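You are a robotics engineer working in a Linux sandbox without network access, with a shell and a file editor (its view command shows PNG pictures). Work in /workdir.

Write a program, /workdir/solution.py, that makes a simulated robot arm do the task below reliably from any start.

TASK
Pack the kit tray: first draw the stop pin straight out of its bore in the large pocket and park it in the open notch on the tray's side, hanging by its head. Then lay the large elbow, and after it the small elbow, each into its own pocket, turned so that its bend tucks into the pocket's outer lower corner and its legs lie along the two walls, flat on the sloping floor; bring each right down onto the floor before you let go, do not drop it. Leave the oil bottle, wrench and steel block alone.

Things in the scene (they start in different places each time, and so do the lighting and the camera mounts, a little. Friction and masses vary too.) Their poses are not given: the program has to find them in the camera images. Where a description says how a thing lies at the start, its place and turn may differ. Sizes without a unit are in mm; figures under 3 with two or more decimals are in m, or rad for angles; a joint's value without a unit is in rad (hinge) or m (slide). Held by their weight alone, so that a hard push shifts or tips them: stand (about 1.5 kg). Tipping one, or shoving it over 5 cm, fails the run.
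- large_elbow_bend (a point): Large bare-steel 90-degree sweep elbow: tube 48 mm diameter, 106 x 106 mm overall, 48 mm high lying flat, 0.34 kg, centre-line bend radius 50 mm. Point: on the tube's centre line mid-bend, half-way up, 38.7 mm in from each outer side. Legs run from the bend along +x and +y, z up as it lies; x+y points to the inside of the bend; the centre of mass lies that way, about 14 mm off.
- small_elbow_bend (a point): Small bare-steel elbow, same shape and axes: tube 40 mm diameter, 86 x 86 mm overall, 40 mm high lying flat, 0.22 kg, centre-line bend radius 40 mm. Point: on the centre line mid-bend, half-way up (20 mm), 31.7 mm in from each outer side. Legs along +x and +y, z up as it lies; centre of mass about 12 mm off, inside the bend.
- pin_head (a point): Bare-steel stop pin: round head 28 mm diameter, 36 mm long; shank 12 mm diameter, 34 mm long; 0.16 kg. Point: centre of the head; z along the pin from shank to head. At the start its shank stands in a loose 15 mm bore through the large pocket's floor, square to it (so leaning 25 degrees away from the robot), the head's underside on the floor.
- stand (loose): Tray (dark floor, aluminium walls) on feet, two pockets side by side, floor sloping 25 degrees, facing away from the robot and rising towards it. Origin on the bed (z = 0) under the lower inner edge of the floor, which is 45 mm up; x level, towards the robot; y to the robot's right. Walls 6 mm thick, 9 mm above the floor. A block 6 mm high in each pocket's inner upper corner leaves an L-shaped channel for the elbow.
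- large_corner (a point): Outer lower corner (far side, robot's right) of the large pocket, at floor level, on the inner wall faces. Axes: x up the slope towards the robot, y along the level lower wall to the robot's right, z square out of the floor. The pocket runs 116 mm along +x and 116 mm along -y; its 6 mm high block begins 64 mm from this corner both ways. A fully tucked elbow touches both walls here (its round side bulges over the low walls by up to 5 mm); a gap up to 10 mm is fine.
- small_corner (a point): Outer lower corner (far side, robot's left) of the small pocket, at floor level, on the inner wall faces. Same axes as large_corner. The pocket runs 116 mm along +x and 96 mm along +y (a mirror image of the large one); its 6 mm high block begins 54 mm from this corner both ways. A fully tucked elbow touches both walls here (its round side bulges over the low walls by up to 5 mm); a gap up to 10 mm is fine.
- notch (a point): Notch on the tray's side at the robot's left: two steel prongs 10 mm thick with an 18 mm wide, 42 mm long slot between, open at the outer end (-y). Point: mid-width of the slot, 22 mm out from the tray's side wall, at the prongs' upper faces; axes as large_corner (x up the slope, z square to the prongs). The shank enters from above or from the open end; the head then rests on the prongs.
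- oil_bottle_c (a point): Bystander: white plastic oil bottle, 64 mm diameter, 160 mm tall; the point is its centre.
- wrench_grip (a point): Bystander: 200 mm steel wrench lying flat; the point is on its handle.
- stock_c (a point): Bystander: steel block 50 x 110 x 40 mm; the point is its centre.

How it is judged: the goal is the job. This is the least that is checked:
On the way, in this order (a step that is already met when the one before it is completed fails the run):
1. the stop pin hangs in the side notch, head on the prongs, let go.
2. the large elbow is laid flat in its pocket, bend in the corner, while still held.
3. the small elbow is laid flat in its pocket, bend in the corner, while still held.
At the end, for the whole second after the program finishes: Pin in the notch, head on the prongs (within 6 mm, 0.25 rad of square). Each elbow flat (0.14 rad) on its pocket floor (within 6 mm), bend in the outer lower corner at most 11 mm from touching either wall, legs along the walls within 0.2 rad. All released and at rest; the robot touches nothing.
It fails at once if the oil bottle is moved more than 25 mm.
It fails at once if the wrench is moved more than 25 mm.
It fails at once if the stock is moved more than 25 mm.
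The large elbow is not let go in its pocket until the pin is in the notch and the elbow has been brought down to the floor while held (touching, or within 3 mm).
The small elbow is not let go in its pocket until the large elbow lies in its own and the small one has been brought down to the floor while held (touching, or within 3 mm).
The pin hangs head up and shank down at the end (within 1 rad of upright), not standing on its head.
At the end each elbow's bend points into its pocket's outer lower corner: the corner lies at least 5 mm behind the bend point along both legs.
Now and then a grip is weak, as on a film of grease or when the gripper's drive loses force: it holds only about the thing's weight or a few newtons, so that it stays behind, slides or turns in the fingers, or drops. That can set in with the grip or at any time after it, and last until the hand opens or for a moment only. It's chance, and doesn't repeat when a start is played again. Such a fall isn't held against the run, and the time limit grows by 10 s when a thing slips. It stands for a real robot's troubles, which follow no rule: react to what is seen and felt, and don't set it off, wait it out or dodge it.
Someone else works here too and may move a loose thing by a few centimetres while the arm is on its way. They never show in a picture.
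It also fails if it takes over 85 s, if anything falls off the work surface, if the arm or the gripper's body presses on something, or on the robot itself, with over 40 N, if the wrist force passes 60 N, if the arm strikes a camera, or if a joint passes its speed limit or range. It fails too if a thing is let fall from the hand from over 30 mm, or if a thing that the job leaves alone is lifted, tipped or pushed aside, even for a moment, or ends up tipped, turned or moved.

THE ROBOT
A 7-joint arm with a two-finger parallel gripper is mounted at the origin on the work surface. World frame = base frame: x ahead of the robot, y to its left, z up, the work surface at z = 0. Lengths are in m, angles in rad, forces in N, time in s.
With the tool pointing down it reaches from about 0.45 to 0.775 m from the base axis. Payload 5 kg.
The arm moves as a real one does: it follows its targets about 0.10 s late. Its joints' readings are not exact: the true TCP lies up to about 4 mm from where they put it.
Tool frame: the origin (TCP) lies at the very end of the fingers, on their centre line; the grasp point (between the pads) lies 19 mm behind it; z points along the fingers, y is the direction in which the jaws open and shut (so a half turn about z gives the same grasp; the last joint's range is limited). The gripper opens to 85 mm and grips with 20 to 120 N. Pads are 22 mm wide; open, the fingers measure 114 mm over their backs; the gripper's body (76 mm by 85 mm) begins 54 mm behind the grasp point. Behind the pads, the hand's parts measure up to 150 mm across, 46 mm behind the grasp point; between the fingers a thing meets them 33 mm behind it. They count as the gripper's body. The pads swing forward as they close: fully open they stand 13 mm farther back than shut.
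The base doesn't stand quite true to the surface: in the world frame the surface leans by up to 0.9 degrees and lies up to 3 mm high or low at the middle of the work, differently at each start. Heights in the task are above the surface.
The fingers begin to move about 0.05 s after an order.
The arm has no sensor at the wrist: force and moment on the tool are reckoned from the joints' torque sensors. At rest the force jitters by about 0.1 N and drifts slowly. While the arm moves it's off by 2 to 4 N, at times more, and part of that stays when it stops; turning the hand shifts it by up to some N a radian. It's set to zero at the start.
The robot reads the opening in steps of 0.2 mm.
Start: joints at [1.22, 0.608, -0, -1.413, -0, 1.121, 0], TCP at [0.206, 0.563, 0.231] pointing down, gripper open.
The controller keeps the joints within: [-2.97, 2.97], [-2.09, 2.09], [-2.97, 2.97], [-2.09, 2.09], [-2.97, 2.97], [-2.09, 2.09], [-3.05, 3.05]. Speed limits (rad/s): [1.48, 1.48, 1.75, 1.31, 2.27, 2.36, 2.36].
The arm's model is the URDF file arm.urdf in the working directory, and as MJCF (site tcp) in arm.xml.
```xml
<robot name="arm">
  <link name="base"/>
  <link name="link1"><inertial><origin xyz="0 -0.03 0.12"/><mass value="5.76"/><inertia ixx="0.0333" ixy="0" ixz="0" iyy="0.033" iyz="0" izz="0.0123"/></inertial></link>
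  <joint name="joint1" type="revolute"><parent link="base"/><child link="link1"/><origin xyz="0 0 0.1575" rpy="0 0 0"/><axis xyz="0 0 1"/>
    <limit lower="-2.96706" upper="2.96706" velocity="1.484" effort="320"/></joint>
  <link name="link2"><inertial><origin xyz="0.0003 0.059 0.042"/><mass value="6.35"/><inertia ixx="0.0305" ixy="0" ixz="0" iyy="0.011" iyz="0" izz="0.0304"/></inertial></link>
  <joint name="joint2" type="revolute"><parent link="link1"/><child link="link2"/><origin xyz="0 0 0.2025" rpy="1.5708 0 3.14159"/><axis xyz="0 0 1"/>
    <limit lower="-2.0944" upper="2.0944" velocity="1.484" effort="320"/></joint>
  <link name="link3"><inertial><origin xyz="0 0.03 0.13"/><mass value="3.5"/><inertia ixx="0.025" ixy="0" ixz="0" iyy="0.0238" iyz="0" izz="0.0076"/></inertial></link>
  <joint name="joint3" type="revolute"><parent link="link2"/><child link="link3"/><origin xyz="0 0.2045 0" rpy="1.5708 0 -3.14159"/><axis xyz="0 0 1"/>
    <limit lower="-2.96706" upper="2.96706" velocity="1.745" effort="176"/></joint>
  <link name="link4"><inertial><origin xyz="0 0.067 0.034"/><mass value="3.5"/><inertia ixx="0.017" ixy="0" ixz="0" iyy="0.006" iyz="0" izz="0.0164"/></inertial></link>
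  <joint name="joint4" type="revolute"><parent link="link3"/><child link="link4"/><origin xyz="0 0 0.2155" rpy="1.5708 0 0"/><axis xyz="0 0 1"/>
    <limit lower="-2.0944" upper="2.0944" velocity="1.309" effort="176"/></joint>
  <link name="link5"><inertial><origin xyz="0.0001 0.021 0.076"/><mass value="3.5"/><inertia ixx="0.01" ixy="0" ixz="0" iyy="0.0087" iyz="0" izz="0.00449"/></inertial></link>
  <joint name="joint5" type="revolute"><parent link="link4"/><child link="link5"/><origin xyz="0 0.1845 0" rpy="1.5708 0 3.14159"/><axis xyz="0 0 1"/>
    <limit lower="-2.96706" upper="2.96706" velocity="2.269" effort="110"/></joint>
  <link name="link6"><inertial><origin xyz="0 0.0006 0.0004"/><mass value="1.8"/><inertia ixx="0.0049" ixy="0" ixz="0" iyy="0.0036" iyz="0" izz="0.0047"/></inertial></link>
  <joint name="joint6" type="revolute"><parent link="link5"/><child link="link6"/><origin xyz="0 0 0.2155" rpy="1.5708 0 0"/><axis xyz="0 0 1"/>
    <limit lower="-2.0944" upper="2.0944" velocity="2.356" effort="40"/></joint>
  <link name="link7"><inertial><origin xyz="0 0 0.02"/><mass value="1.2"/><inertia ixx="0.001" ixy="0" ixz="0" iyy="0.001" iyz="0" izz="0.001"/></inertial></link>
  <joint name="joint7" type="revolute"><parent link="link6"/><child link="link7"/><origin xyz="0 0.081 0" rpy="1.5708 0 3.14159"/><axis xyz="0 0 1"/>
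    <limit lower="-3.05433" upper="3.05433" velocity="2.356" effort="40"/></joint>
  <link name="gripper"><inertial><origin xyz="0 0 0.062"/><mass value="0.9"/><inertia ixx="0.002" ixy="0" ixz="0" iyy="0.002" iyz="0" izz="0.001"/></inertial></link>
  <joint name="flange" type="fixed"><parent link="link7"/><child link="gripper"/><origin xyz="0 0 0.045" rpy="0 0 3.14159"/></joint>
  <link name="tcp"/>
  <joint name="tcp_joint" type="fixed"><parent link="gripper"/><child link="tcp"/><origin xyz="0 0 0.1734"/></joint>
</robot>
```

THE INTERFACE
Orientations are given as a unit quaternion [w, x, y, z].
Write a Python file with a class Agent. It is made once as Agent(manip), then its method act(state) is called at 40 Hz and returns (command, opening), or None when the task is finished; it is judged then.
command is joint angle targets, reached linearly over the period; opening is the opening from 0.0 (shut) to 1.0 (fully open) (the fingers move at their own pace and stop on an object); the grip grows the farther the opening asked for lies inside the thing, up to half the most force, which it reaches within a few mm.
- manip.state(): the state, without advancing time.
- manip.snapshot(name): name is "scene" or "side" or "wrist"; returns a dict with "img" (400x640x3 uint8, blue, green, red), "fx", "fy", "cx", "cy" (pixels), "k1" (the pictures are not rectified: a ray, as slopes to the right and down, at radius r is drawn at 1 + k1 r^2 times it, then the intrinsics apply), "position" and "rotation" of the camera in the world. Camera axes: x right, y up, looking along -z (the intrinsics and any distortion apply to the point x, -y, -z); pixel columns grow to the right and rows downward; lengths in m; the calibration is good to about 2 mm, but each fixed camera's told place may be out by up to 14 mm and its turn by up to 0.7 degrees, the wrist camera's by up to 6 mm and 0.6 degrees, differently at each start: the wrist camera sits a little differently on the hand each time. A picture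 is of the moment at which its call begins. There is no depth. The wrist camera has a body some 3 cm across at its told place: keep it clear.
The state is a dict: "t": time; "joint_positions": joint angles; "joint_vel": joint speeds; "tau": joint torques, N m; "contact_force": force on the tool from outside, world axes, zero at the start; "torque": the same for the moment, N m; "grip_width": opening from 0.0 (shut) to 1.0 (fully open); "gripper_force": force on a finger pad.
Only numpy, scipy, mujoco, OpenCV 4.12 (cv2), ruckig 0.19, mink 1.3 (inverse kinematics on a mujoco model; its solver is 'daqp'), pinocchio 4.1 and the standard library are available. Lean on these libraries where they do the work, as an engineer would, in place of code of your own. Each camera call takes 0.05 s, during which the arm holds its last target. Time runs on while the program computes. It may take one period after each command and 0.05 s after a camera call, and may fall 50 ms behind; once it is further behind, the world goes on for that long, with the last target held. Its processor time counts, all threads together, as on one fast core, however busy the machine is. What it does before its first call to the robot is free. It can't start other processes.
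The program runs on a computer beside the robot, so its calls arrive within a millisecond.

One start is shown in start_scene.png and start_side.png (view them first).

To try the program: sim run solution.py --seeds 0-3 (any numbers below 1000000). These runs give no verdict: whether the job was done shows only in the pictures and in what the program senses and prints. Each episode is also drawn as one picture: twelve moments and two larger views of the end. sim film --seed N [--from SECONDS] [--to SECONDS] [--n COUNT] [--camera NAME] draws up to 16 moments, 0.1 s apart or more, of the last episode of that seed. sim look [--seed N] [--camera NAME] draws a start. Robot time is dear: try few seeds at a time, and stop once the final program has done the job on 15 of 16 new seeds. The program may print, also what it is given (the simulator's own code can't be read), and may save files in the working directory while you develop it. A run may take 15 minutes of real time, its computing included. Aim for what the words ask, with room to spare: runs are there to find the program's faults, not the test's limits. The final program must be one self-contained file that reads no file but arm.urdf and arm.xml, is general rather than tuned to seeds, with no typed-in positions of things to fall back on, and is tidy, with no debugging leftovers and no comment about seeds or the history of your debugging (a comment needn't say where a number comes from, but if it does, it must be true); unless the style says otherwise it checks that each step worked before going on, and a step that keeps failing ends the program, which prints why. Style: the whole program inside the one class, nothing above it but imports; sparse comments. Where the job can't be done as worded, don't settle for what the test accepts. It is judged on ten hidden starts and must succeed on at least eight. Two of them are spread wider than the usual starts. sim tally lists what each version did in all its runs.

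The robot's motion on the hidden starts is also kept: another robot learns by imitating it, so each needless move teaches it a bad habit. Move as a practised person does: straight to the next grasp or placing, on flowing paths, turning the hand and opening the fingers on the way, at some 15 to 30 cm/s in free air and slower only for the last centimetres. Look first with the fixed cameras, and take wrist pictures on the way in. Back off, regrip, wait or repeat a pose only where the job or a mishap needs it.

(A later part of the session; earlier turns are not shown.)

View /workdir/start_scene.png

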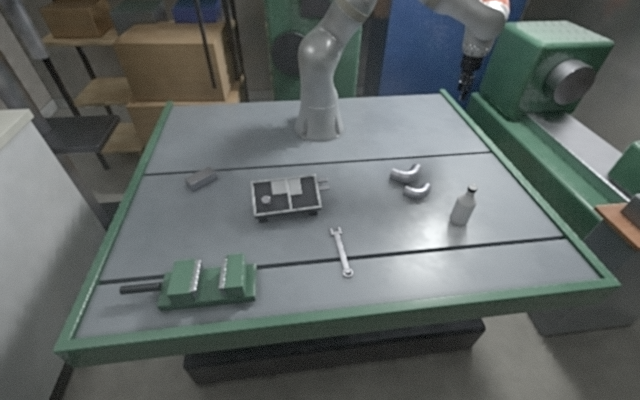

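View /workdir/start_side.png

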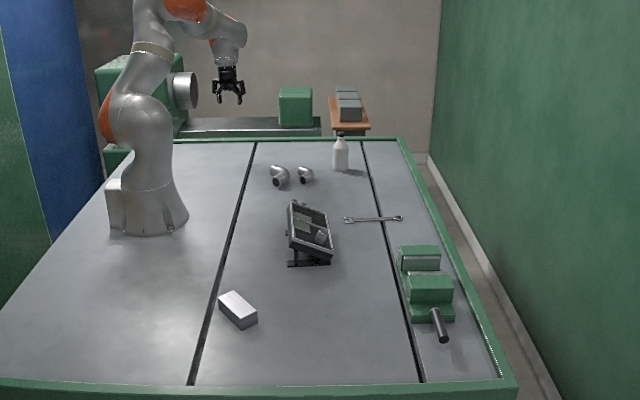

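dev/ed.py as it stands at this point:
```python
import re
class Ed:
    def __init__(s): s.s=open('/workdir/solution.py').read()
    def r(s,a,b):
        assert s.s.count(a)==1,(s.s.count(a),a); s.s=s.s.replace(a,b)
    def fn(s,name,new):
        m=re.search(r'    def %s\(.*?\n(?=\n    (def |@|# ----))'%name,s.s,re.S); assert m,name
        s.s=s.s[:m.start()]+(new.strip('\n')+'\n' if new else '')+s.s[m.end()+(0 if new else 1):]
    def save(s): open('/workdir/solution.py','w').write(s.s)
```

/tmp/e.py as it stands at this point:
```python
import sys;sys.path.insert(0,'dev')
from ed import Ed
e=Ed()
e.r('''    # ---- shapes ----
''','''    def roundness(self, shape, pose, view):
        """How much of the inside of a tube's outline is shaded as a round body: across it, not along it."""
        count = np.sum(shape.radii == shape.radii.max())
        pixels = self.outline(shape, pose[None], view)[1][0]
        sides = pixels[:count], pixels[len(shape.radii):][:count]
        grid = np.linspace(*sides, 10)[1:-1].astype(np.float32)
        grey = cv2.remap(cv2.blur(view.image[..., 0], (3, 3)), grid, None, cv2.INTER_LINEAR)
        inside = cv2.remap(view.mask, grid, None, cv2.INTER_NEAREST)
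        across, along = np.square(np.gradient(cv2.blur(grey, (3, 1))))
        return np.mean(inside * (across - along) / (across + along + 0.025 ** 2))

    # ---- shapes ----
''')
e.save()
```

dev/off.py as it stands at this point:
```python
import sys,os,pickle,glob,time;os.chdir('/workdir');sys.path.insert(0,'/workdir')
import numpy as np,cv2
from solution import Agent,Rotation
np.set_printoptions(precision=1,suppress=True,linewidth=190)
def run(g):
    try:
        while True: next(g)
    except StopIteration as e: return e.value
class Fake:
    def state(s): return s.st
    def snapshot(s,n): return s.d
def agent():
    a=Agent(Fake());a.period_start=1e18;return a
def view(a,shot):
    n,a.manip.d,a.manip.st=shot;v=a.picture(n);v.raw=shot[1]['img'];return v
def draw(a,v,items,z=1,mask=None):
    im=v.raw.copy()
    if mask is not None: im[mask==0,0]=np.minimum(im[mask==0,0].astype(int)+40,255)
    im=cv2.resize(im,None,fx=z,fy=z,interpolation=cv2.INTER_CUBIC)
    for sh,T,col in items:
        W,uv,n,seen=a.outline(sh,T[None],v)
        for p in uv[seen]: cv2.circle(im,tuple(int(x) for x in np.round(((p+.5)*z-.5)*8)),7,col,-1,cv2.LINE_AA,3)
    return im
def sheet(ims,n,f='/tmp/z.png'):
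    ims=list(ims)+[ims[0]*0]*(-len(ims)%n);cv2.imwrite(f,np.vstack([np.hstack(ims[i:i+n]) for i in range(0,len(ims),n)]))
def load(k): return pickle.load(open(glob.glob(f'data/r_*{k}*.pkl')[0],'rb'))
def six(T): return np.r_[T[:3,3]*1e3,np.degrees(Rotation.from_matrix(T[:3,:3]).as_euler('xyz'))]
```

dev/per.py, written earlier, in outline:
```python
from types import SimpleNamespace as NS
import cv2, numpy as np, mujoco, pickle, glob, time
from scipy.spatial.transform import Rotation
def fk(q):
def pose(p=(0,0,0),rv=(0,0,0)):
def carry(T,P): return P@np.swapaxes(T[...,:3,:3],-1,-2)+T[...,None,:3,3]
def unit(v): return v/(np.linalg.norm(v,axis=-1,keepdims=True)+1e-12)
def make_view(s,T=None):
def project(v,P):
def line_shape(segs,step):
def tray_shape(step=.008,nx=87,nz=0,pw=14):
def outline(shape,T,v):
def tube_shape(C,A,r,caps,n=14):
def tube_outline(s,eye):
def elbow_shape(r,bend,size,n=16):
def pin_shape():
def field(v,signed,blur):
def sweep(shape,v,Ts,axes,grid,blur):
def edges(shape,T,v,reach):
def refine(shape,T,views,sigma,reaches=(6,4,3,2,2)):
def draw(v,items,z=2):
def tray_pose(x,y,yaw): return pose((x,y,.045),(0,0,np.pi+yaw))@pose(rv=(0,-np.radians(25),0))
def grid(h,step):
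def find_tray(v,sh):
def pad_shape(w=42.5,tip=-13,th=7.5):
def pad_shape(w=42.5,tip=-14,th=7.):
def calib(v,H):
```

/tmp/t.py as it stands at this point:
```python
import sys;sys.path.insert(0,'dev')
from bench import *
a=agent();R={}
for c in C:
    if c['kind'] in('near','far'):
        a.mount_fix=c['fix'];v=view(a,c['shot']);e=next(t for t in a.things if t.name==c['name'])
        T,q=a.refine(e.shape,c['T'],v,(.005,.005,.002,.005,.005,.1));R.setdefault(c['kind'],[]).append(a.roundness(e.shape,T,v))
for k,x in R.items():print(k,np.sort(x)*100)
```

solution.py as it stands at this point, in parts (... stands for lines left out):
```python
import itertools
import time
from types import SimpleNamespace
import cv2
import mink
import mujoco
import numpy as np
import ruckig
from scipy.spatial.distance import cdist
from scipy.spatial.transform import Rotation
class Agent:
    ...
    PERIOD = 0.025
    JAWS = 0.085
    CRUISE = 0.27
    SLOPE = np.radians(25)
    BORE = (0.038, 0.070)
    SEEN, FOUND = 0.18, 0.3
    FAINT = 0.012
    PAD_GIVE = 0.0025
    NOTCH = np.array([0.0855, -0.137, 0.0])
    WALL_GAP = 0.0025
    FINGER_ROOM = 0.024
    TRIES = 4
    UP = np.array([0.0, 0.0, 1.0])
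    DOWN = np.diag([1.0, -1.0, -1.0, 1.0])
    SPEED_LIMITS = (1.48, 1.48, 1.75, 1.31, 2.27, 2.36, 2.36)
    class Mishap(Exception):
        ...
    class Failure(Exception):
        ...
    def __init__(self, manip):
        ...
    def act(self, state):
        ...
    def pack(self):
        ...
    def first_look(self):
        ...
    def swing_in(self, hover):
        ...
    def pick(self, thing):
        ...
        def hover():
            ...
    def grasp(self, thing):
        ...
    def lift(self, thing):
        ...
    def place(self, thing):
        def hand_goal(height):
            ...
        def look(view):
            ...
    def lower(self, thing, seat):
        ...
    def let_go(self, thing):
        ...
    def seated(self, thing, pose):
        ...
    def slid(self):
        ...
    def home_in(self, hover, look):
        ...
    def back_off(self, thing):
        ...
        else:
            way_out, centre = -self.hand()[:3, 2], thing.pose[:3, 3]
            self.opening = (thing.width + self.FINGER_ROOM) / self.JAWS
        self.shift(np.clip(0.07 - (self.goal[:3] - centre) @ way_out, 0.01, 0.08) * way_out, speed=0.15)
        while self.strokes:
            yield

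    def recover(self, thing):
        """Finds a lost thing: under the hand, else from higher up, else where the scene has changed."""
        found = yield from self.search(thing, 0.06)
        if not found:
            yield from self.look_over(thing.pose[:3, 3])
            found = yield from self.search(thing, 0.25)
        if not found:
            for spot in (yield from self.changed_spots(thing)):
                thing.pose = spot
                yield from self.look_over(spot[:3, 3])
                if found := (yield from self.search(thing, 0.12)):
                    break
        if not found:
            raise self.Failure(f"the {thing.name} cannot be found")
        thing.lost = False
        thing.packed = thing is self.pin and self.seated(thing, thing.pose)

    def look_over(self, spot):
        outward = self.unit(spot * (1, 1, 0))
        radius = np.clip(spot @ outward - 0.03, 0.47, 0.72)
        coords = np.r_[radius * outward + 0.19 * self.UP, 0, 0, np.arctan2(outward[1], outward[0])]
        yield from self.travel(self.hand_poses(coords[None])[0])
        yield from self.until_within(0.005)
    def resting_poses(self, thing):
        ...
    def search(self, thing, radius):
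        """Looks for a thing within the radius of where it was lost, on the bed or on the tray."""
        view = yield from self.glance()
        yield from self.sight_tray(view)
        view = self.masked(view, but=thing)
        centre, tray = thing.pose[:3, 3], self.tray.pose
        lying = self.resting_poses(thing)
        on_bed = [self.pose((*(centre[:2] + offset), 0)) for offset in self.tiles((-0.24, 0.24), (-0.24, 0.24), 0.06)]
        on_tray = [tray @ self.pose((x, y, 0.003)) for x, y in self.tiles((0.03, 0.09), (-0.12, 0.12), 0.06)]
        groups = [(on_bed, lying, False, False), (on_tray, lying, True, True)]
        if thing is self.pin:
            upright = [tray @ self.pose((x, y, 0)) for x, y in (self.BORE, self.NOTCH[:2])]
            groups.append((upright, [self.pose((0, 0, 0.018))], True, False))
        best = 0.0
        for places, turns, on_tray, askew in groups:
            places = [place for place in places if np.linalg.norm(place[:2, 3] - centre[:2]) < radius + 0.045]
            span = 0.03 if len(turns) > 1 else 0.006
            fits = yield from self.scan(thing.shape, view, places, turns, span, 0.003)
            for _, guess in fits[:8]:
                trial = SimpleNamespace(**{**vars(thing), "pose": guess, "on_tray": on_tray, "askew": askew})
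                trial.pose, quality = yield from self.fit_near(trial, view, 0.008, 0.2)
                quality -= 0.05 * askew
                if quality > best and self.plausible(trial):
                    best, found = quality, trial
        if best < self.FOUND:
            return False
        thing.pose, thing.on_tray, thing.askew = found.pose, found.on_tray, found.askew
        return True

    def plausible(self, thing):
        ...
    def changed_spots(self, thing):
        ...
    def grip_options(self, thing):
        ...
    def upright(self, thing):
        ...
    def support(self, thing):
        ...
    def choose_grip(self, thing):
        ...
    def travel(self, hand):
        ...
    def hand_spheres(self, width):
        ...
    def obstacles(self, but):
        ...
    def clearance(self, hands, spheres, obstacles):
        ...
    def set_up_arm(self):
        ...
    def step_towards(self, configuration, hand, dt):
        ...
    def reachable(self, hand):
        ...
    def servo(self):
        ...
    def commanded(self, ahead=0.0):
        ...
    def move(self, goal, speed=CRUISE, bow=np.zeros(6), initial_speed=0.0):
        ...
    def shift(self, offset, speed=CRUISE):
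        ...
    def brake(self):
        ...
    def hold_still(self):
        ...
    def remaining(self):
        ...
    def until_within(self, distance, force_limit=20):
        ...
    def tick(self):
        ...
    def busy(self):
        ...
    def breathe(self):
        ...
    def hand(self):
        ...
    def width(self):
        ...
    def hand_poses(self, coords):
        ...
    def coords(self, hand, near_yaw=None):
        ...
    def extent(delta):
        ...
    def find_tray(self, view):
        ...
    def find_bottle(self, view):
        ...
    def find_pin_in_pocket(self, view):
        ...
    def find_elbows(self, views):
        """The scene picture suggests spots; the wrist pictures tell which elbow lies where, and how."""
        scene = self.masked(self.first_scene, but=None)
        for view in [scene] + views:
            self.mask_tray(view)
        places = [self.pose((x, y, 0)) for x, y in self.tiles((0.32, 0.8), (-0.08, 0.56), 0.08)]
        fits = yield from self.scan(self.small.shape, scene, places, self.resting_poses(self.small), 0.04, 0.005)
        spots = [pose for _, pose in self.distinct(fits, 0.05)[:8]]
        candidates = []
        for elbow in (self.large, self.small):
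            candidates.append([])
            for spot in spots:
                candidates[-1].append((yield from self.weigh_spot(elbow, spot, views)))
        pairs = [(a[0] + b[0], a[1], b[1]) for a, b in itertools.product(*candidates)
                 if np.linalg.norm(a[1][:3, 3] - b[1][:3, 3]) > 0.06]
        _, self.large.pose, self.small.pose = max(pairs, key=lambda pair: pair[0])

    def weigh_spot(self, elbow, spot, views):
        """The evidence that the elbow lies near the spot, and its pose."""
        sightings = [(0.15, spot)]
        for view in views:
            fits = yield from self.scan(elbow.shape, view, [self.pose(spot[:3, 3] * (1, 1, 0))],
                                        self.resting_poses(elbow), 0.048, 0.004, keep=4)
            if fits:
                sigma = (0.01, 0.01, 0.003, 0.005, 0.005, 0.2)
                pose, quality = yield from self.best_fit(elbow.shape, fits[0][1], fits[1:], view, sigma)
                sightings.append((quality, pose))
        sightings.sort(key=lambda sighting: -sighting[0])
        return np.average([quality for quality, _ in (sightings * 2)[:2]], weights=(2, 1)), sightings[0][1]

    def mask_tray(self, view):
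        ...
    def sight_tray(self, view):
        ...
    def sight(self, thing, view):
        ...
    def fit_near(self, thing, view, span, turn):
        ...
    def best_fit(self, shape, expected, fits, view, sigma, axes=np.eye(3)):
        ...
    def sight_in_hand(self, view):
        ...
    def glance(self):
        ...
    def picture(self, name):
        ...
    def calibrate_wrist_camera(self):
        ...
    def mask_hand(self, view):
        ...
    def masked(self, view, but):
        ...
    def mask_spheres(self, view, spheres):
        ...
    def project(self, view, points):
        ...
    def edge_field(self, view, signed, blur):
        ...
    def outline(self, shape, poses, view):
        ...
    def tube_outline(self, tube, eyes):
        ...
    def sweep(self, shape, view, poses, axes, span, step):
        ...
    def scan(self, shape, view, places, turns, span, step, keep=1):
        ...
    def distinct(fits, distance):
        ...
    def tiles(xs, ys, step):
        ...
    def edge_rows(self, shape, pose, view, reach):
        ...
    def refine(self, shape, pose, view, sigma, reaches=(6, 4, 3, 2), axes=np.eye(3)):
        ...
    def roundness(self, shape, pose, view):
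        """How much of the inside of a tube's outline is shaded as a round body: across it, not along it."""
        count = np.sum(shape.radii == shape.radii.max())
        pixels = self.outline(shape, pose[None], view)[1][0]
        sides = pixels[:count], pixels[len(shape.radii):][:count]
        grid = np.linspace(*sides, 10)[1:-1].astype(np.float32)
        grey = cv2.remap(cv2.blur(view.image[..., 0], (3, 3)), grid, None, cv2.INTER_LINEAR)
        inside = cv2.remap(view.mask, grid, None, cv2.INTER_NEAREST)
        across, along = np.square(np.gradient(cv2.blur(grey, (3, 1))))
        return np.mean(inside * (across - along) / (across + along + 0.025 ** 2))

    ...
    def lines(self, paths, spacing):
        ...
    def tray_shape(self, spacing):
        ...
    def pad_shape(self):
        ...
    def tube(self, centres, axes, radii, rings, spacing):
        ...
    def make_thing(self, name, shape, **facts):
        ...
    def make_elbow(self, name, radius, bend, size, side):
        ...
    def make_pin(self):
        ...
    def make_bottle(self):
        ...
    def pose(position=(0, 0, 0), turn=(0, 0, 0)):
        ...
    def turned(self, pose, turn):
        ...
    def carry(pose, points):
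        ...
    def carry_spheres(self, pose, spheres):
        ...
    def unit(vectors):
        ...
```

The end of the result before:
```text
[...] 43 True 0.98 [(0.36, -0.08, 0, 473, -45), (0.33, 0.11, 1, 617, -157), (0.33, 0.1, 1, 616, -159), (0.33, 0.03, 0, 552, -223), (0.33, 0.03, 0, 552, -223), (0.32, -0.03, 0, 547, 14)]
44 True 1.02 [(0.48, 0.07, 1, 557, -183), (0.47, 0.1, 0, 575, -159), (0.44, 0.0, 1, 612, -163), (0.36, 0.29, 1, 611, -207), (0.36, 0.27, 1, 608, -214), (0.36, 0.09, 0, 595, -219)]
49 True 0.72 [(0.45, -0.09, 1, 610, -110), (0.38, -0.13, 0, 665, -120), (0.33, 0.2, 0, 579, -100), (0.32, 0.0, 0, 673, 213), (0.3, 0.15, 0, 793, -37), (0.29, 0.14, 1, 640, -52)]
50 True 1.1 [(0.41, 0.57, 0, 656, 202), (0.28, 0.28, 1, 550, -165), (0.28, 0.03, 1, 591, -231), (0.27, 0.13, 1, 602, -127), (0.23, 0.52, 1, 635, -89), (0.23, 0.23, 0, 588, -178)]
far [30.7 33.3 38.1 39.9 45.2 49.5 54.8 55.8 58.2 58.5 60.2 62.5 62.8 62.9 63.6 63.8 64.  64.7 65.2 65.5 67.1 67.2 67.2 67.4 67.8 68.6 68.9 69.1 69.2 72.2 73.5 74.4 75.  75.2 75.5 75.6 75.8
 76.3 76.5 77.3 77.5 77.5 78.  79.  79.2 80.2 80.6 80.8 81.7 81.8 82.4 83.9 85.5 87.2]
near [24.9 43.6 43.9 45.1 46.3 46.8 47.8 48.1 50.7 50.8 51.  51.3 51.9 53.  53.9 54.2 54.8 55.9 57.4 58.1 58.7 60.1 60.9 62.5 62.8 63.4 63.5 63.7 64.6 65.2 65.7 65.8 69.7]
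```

```bash
cd /workdir; export OPENBLAS_NUM_THREADS=1; cat > /tmp/e.py <<'E'
import sys;sys.path.insert(0,'dev')
from ed import Ed
e=Ed()
e.r('''        """How much of the inside of a tube's outline is shaded as a round body: across it, not along it."""''','''        """From 0 to 1: how far the inside of a tube's outline is shaded as a round body, across and not along it."""''')
e.r("return np.mean(inside * (across - along) / (across + along + 0.025 ** 2))","return np.clip(np.mean(inside * (across - along) / (across + along + 0.025 ** 2)) / 0.6, 0, 1)")
e.r("sightings.append((quality, pose))","sightings.append((quality * self.roundness(elbow.shape, pose, view), pose))")
e.r("[(0.15, spot)]","[(0.1, spot)]")
e.fn('recover','''
    def recover(self, thing):
        """Finds a lost thing: under the hand, else from higher up, else where the scene has changed."""
        found = yield from self.search(thing, 0.05)
        if not found:
            yield from self.look_over(thing.pose[:3, 3])
            found = yield from self.search(thing, 0.2)
        if not found:
            for spot in (yield from self.changed_spots(thing)):
                thing.pose = spot
                yield from self.look_over(spot[:3, 3])
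                if found := (yield from self.search(thing, 0.1)):
                    break
        if not found:
            raise self.Failure(f"the {thing.name} cannot be found")
        thing.lost = False
        thing.packed = thing is self.pin and self.seated(thing, thing.pose)
''')
e.r('''            for _, guess in fits[:8]:
''','''            if turns is lying:
                fits = sorted(fits[:20], key=lambda fit: -fit[0] * self.roundness(thing.shape, fit[1], view))
            for _, guess in fits[:5]:
''')
e.r('''                quality -= 0.05 * askew
''','''                if turns is lying:
                    quality *= self.roundness(thing.shape, trial.pose, view) * (0.85 if askew else 1)
''')
e.r("places, turns, span, 0.003)","places, turns, span, 0.003, keep=2)")
e.r("0.18, 0.3","0.18, 0.22")
e.save()
E
python /tmp/e.py; cat > dev/drop.py <<'E'

Rec = Agent
class Agent(Rec):
    WHO, DELAYS = __WHO__, __DELAYS__
    t_grasp = None; done = False
    def act(s, st):
        r = super().act(st)
        if r is None or s.done: return r
        if s.t_grasp is None and s.held is not None and s.held.name.startswith(s.WHO):
            s.t_grasp = st['t'] + s.DELAYS[int(abs(s.manip.shots[0][1]['position'][0]) * 1e7) % len(s.DELAYS)]; s.w = st['grip_width']
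        if s.t_grasp is not None and st['t'] > s.t_grasp:
            if st['t'] > s.t_grasp + 0.3: s.done = True; print('forced drop at', s.t_grasp)
            return r[0], s.w + 0.035
        return r
E
cat > dev/godrop.sh <<'E'
cd /workdir; cat solution.py dev/tail.py dev/drop.py | sed "s/__WHO__/'$2'/; s/__DELAYS__/$3/" > dev/recd.py; sim run dev/recd.py --seeds $1 | grep -v "drawn"
E
bash dev/godrop.sh 9-12 pin "[0.7,0.9,1.2]"
```

```text
seed 9: ran (31.6 s, 0.1 s of it while the program computed)
  peaks (forces smoothed over 0.04 s; joint_speed as a share of its limit): {'wrist_N': 18.45, 'joint_speed': 0.8}; upsets: ['large_elbow was moved 22 mm at 17.8 s']
  printed:
    forced drop at 5.775
    6.3 s, pin: it slipped out of the fingers.
    The tray is packed.
    key 13593922
seed 10: ran (39.63 s)
  peaks (forces smoothed over 0.04 s; joint_speed as a share of its limit): {'wrist_N': 18.12, 'joint_speed': 0.8}
  printed:
    forced drop at 6.2250000000000005
    6.8 s, pin: it slipped out of the fingers.
    12.2 s, pin: the fingers closed to 0 mm.
    The tray is packed.
    key 13600314
seed 11: ran (32.17 s)
  peaks (forces smoothed over 0.04 s; joint_speed as a share of its limit): {'wrist_N': 19.28, 'joint_speed': 0.69}
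  printed:
    6.0 s, pin: it slipped out of the fingers.
    forced drop at 6.2250000000000005
    23.1 s, small elbow: it slipped out of the fingers.
    The tray is packed.
    key 13366479
seed 12: ran (46.5 s)
  peaks (forces smoothed over 0.04 s; joint_speed as a share of its limit): {'wrist_N': 15.53, 'joint_speed': 0.8}
  printed:
    forced drop at 6.075
    6.6 s, pin: it slipped out of the fingers.
    12.5 s, pin: the fingers closed to 0 mm.
    The tray is packed.
    key 13448658
4 run
```

```bash
cd /workdir; export OPENBLAS_NUM_THREADS=1; cat > dev/story.py <<'E'
import sys;sys.path.insert(0,'dev')
from off import *
# every wrist/scene picture in a time span with its best fit
ims=[]
for arg in sys.argv[1:]:
    k,lo,hi=arg.split(':');lo,hi=float(lo),float(hi);r=load(k);a=agent();sh={t.name:t.shape for t in a.things}
    for i,s in enumerate(r['shots']):
        if not lo<=s[2]['t']<=hi: continue
        a.mount_fix=r['fix'];v=view(a,s);F=[f for f in r['fits'] if f['idx']==i and f['name'] in sh and f.get('by')!='weigh_spot']
        it=[]
        if F:
            f=max(F,key=lambda f:f['q']*(a.roundness(sh[f['name']],f['T'],v) if len(F)>2 and not f['held'] else 1));it=[(sh[f['name']],f['T'],(0,0,255))]
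            print(k,i,'%.1f'%s[2]['t'],f['name'],'q%.2f r%.2f'%(f['q'],a.roundness(sh[f['name']],f['T'],v)),six(f['T']),'tray',six(np.linalg.inv(f['tray'])@f['T']))
        im=draw(a,v,it);cv2.putText(im,f"{k} #{i} {s[2]['t']:.1f}",(5,20),0,.6,(0,255,255),2);ims.append(cv2.resize(im,None,fx=.75,fy=.75,interpolation=cv2.INTER_AREA))
    p=None
    for st,c,ph,cpu,_ in r['log']:
        kk='/'.join(ph.split('/')[:2])
        if kk!=p and lo<=st['t']<=hi: print('%.1f'%st['t'],kk,end='; ')
        p=kk
    print()
sheet(ims,4)
E
python dev/story.py 13600314:6.5:24 13448658:6.5:30; ls pics | tail -4
```

View /tmp/z.png

```text
13600314 9 6.5 pin q0.18 r1.00 [ 533.3 -319.9  128.4   -0.2  -47.4  170.4] tray [ 55.6  25.1  66.6   0.  -22.2  -0. ]
13600314 10 7.6 pin q0.35 r0.58 [ 467.1 -310.4   13.8 -172.6  -90.    66.5] tray [ 65.9  27.5 -65.   84.  -64.7  -0.6]
13600314 11 9.1 pin q0.26 r0.93 [ 529.  -390.6   68.4 -179.2  -63.3  -10.3] tray [  23.5   95.7   16.   179.6  -88.6 -179.5]
13600314 12 10.4 pin q0.21 r0.19 [ 523.6 -369.2   74.8   -0.3  -25.3  170.4] tray [34.5 75.4 17.9  0.1  0.  -0. ]
13600314 13 10.9 pin q0.23 r0.73 [ 521.  -369.3   76.1   -0.2  -25.4  170.3] tray [37.2 75.8 17.9  0.1  0.  -0. ]
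13600314 14 13.1 pin q0.17 r1.00 [ 560.5 -293.2   13.9  -10.7  -90.    94.1] tray [-13.2  -5.2 -27.3 -86.4 -64.6  -0.4]
13600314 15 14.6 pin q0.44 r1.00 [ 697.4 -302.5   12.7  179.9  -90.  -164.9] tray [-136.   -19.1   29.4 -155.   -64.5   -0.5]
13600314 16 16.5 pin q0.41 r1.00 [ 696.  -302.1   12.3  179.7  -89.9 -164.4] tray [-134.9  -19.3   28.5 -154.6  -64.5   -0.4]
13600314 17 17.0 pin q0.38 r1.00 [ 695.5 -301.7   11.2  178.8  -89.9 -164.2] tray [-134.8  -19.5   27.3 -155.3  -64.5   -0.4]
13600314 18 18.2 pin q0.43 r1.00 [ 696.9 -300.7   22.9  -82.9  -89.8   97.8] tray [-130.9  -20.9   38.4 -154.6  -64.5   -0.9]
13600314 19 19.6 pin q0.48 r1.00 [ 601.7 -214.2  125.2  -26.9  -29.   109. ] tray [ 10.8 -90.5  84.  -49.7 -14.8 -52.7]
13600314 20 20.1 pin q0.58 r0.79 [ 555.1 -174.6  141.8   -0.2  -20.3  129.4] tray [  63.8 -123.6   77.4  -16.4   -0.5  -38.1]
13600314 21 21.9 pin q0.35 r0.85 [ 517.3 -152.5   96.7   12.7  -22.1  139.3] tray [  81.9 -138.6   17.8    0.     0.   -28.6]
13600314 22 23.4 large elbow q0.26 r0.14 [667.4 251.8  24.5   0.   -0.   18.5] tray [ -22.3 -562.1  -14.2  -12.7  -22.1 -149.4]
13600314 23 23.8 large elbow q0.37 r0.94 [666.4 252.9  25.4  -0.    0.   18.8] tray [ -20.9 -563.   -13.9  -12.9  -22.  -149.1]
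6.8 back_off; 7.6 recover/search; 8.2 recover/look_over; 9.1 recover/search; 10.2 pick/travel; 10.2 pick/home_in; 11.1 pick/until_within; 11.6 pick/grasp; 12.2 back_off; 13.1 recover/search; 13.7 recover/look_over; 14.6 recover/search; 15.7 pick/choose_grip; 15.7 pick/home_in; 17.1 pick/until_within; 17.6 pick/grasp; 17.9 pick/lift; 18.4 place/home_in; 20.2 place/lower; 21.5 place/let_go; 21.6 place/until_within; 21.9 place/glance; 21.9 place/sight; 22.0 pick/travel; 22.0 pick/home_in; 23.9 pick/until_within; 
13448658 10 7.5 pin q0.24 r0.80 [ 496.8 -227.1   68.  -168.6  -63.9   -7.5] tray [  15.3  -21.8   17.7  176.9  -88.4 -163.7]
13448658 11 9.0 pin q0.27 r0.85 [ 399.9 -291.6  106.2 -100.7  -65.5   -8.7] tray [110.4  57.7  16.3 -19.1 -89.9  98.9]
13448658 12 10.2 pin q0.15 r0.00 [ 447.3 -111.1   98.9    0.3  -24.5  170.7] tray [  91.5 -128.2   17.8   -0.     0.    -0. ]
13448658 13 10.8 pin q0.14 r0.53 [ 449.7 -108.4   97.5    0.3  -24.4  170.6] tray [  87.9 -131.5   17.8   -0.     0.    -0. ]
13448658 14 11.0 pin q0.16 r0.52 [ 432.9 -111.9  104.6    0.4  -24.4  170.5] tray [ 105.  -125.4   17.8   -0.     0.    -0. ]
13448658 15 11.1 pin q0.15 r0.17 [ 445.1 -116.9   98.7    0.4  -24.3  170.5] tray [  90.7 -122.4   17.8   -0.     0.1   -0. ]
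13448658 16 11.2 pin q0.19 r0.09 [ 444.7 -116.6   98.9    0.5  -24.3  170.5] tray [  91.  -122.7   17.8   -0.     0.    -0. ]
13448658 17 13.3 pin q0.35 r0.93 [ 493.  -143.8   14.3  175.5  -90.    -7.3] tray [   8.9 -104.2  -38.    -3.5  -65.7    1.1]
13448658 18 14.9 pin q0.25 r0.97 [ 480.3 -125.1   80.9   -9.9  -65.9   -8.7] tray [  51.1 -119.8   16.9  155.9  -89.8   14.8]
13448658 20 17.8 pin q0.29 r0.62 [ 400.3 -337.3  105.    -3.3  -67.    -8.3] tray [103.9 101.1  16.5 179.9 -88.6  -2.4]
13448658 21 20.1 pin q0.22 r0.59 [ 794.2 -400.8   14.   169.   -90.   100.2] tray [-298.3  105.8   99.3   97.9  -65.7    0.6]
13448658 22 21.4 pin q0.05 r0.27 [ 703.2 -551.9   14.   179.9  -90.    62.8] tray [-236.9  268.    70.7   71.4  -65.7    0.6]
13448658 23 22.7 pin q0.41 r0.99 [ 617.3 -244.9   14.2   15.2  -90.     6. ] tray [-115.3  -22.4   17.5 -150.3  -65.7    0.6]
13448658 24 24.1 pin q0.36 r1.00 [ 616.6 -244.2   13.     7.6  -89.9   13.2] tray [-115.2  -23.    16.2 -150.6  -65.7    0.6]
13448658 25 24.5 pin q0.39 r1.00 [ 616.  -245.5   12.9    5.7  -89.9   10.4] tray [-114.9  -21.6   15.8 -155.3  -65.7    0.5]
13448658 26 24.8 pin q0.46 r0.95 [ 615.1 -242.4   11.4    4.4  -89.8   14.6] tray [-114.2  -24.6   13.9 -152.4  -65.7    0.5]
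13448658 27 25.2 pin q0.46 r0.96 [ 615.  -242.6   11.5    4.2  -89.8   15. ] tray [-114.1  -24.3   13.9 -152.2  -65.8    0.5]
13448658 28 26.4 pin q0.53 r0.72 [ 614.1 -242.5   28.5   -1.2  -89.8   20.4] tray [-106.2  -24.2   29.1 -152.1  -65.8    0.4]
13448658 29 27.8 pin q0.47 r1.00 [ 535.6 -164.9  124.9  -23.   -35.5   96.7] tray [ 15.4 -88.1  80.1 -49.4 -26.2 -60.5]
13448658 30 28.2 pin q0.49 r0.90 [ 493.1 -123.1  141.2    5.7  -17.1  105.9] tray [  65.5 -123.7   75.3  -16.4   -5.9  -60.4]
6.6 back_off; 7.5 recover/search; 8.1 recover/look_over; 9.0 recover/search; 10.1 pick/travel; 10.2 pick/home_in; 11.3 pick/until_within; 11.9 pick/grasp; 12.5 back_off; 13.3 recover/search; 14.0 recover/look_over; 14.8 recover/search; 15.9 recover/changed_spots; 16.6 recover/look_over; 17.7 recover/search; 18.5 recover/look_over; 20.1 recover/search; 20.4 recover/look_over; 21.4 recover/search; 21.8 recover/look_over; 22.7 recover/search; 23.5 pick/travel; 23.5 pick/home_in; 25.3 pick/until_within; 25.9 pick/grasp; 26.1 pick/lift; 26.6 place/home_in; 28.3 place/lower; 29.6 place/let_go; 29.8 place/until_within; 30.0 place/glance; 
film_48_11.png
film_48_12.png
film_48_9.png
part_0_2.png
```

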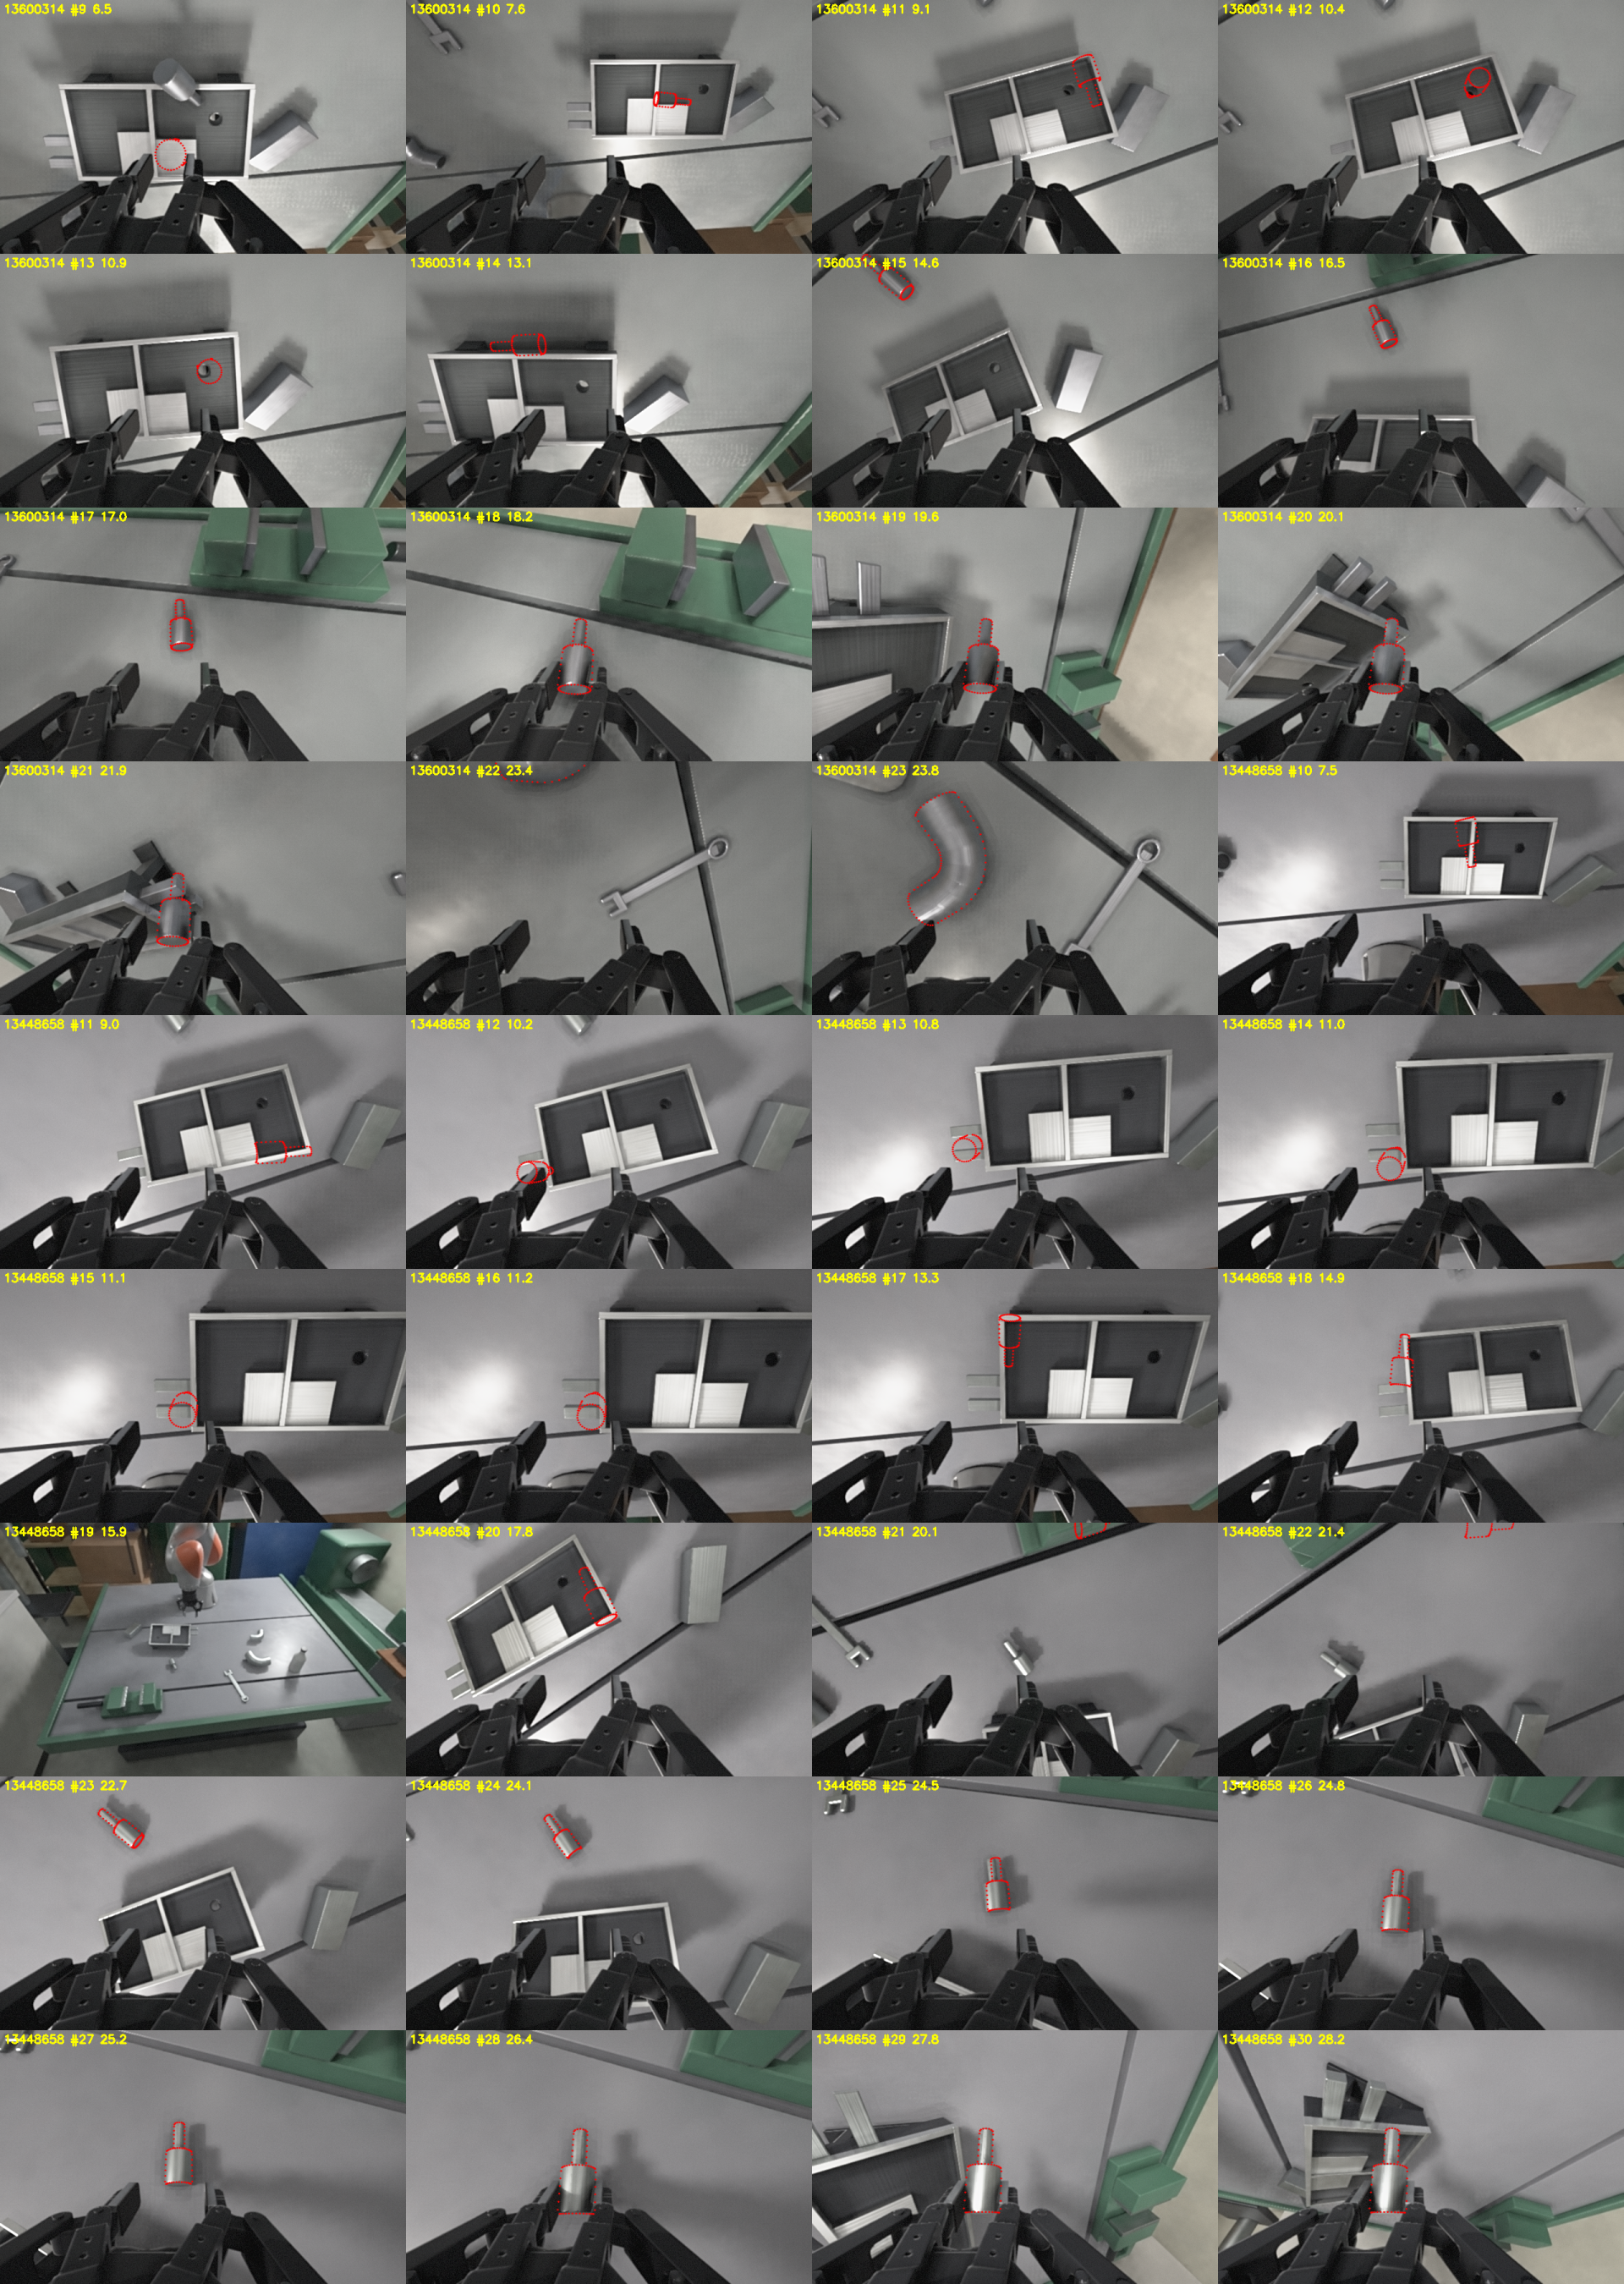

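```bash
cd /workdir; export OPENBLAS_NUM_THREADS=1; cat > /tmp/t.py <<'E'
import sys;sys.path.insert(0,'dev')
from off import *
r=load('13448658');a=agent();A=r['shots'][0][1]['img'];B=r['shots'][19][1]['img']
g=lambda x:cv2.GaussianBlur(cv2.cvtColor(x,cv2.COLOR_BGR2GRAY).astype('f4'),(0,0),.7)+20
d=np.log(g(B)/g(A));d=abs(d-cv2.blur(d,(9,9)));d=cv2.blur(d,(7,7))
cv2.imwrite('/tmp/z.png',cv2.resize(np.hstack([B,cv2.cvtColor(np.clip(d*2500,0,255).astype('u1'),cv2.COLOR_GRAY2BGR)]),None,fx=1.5,fy=1.5))
a.goal=np.array([.6,-.2,.2,0,0,-.3]);a.state=r['log'][0][0]
from per import tray_pose
for tr in((.5,-.25,-.1),(.58,-.15,.15),(.65,-.2,-.15)):
  a.tray.pose=tray_pose(*tr)
  for place in('far','near','tray'):
    out=[]
    for T in a.resting_poses(a.pin)[::2]:
        a.pin.on_tray=a.pin.askew=place=='tray'
        a.pin.pose=(a.tray.pose@a.pose((.016,-.05,0)) if place=='tray' else a.pose((tr[0]+(.13 if place=='far' else .06),tr[1],0)))@T
        try:
            gr,tg=run(a.choose_grip(a.pin));H=np.array([a.pin.pose@gr,a.tray.pose@tg@gr]);S=a.hand_spheres(.052)[2:];O=a.obstacles(a.pin)
            out.append('%2.0f/%3.0f/%3.0f'%(np.degrees(np.arccos(-gr[2,2])),*[1e3*a.clearance(h[None],S,O) for h in H]))
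        except a.Failure: out.append('    --    ')
    print(tr,place[:3],' '.join(out))
Q={}
for f in glob.glob('data/r_*'):
    if os.path.getmtime(f)<time.time()-1500: continue
    r=pickle.load(open(f,'rb'))
    for x in r['fits']:
        if x['name']=='tray': Q.setdefault('tray',[]).append(x['q'])
print(np.sort(Q['tray'])[:30]*100)
E
python /tmp/t.py
```

View /tmp/z.png

```text
(0.5, -0.25, -0.1) far 69/ 31/ 24 40/ 16/ 33 40/ 25/ 33 54/ 29/ 30 69/ 31/ 24 83/ 31/ 15 69/ 31/ 24 69/ 31/ 24 40/ 25/ 33 40/ 25/ 33 54/ 29/ 30 54/ 29/ 30
(0.5, -0.25, -0.1) nea 69/ 12/ 24 83/ 10/ 15 83/  5/ 15 69/  4/ 24 54/ 20/ 30 69/ 31/ 24 69/ 31/ 24 54/ 29/ 30 40/  9/ 33 69/  3/ 24 83/  6/ 15 83/ 15/ 15
(0.5, -0.25, -0.1) tra 83/ 29/ 18 69/ 30/ 26 40/ 27/ 38 40/ 25/ 38 40/ 24/ 38 54/ 31/ 34 54/ 28/ 34 40/ 24/ 38 40/ 24/ 38 40/ 24/ 38 69/ 30/ 26 69/ 30/ 26
(0.58, -0.15, 0.15) far 54/ 29/ 30 40/  7/ 33 40/ 25/ 33 54/ 29/ 30 83/ 31/ 15 83/ 31/ 15 83/ 31/ 15 83/ 31/ 15 69/ 31/ 24 40/ 25/ 28 40/ 25/ 28 40/ 18/ 28
(0.58, -0.15, 0.15) nea 69/ 10/ 24 83/ 16/ 15 83/  7/ 15 69/  2/ 24 69/  9/ 24 69/ 26/ 24 69/ 31/ 24 69/ 31/ 24 40/ 25/ 28 40/ -6/ 28 83/  4/ 15 83/  9/ 15
(0.58, -0.15, 0.15) tra 83/ 29/ 18 69/ 30/ 26 40/ 27/ 29 40/ 25/ 29 40/ 24/ 29 40/ 26/ 29 40/ 23/ 29 40/ 24/ 38 40/ 24/ 38 40/ 23/ 38 69/ 30/ 26 83/ 29/ 18
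(0.65, -0.2, -0.15) far 54/ 29/ 21 40/ 18/ 27 40/ 25/ 27     --         --         --         --         --         --     40/ 25/ 28 40/ 25/ 28 40/  7/ 28
(0.65, -0.2, -0.15) nea 69/ 10/ 15 83/  9/ 18 83/  4/ 18 69/  5/ 15 83/ 12/ 18 83/ 28/ 18 83/ 31/ 18 83/ 18/ 18 69/  9/ 15 54/ -3/ 22 83/  7/ 18 69/  6/ 15
(0.65, -0.2, -0.15) tra     --         --         --     40/ 25/ 29 40/ 24/ 29 40/ 26/ 29 40/ 23/ 29 40/ 24/ 29 40/ 24/ 29     --         --         --    
[ 0.      0.     14.9088 16.8001 31.4767 36.0119 37.831  38.1736 41.1953 46.5205 46.9822 47.065  47.7023 51.5943 51.9773 52.3791 52.6729 52.7067 53.2956 53.3705 53.5285
 54.0781 54.2475 54.6802 55.2024 56.9978 57.2395 57.6594 57.8445 58.0757]
```

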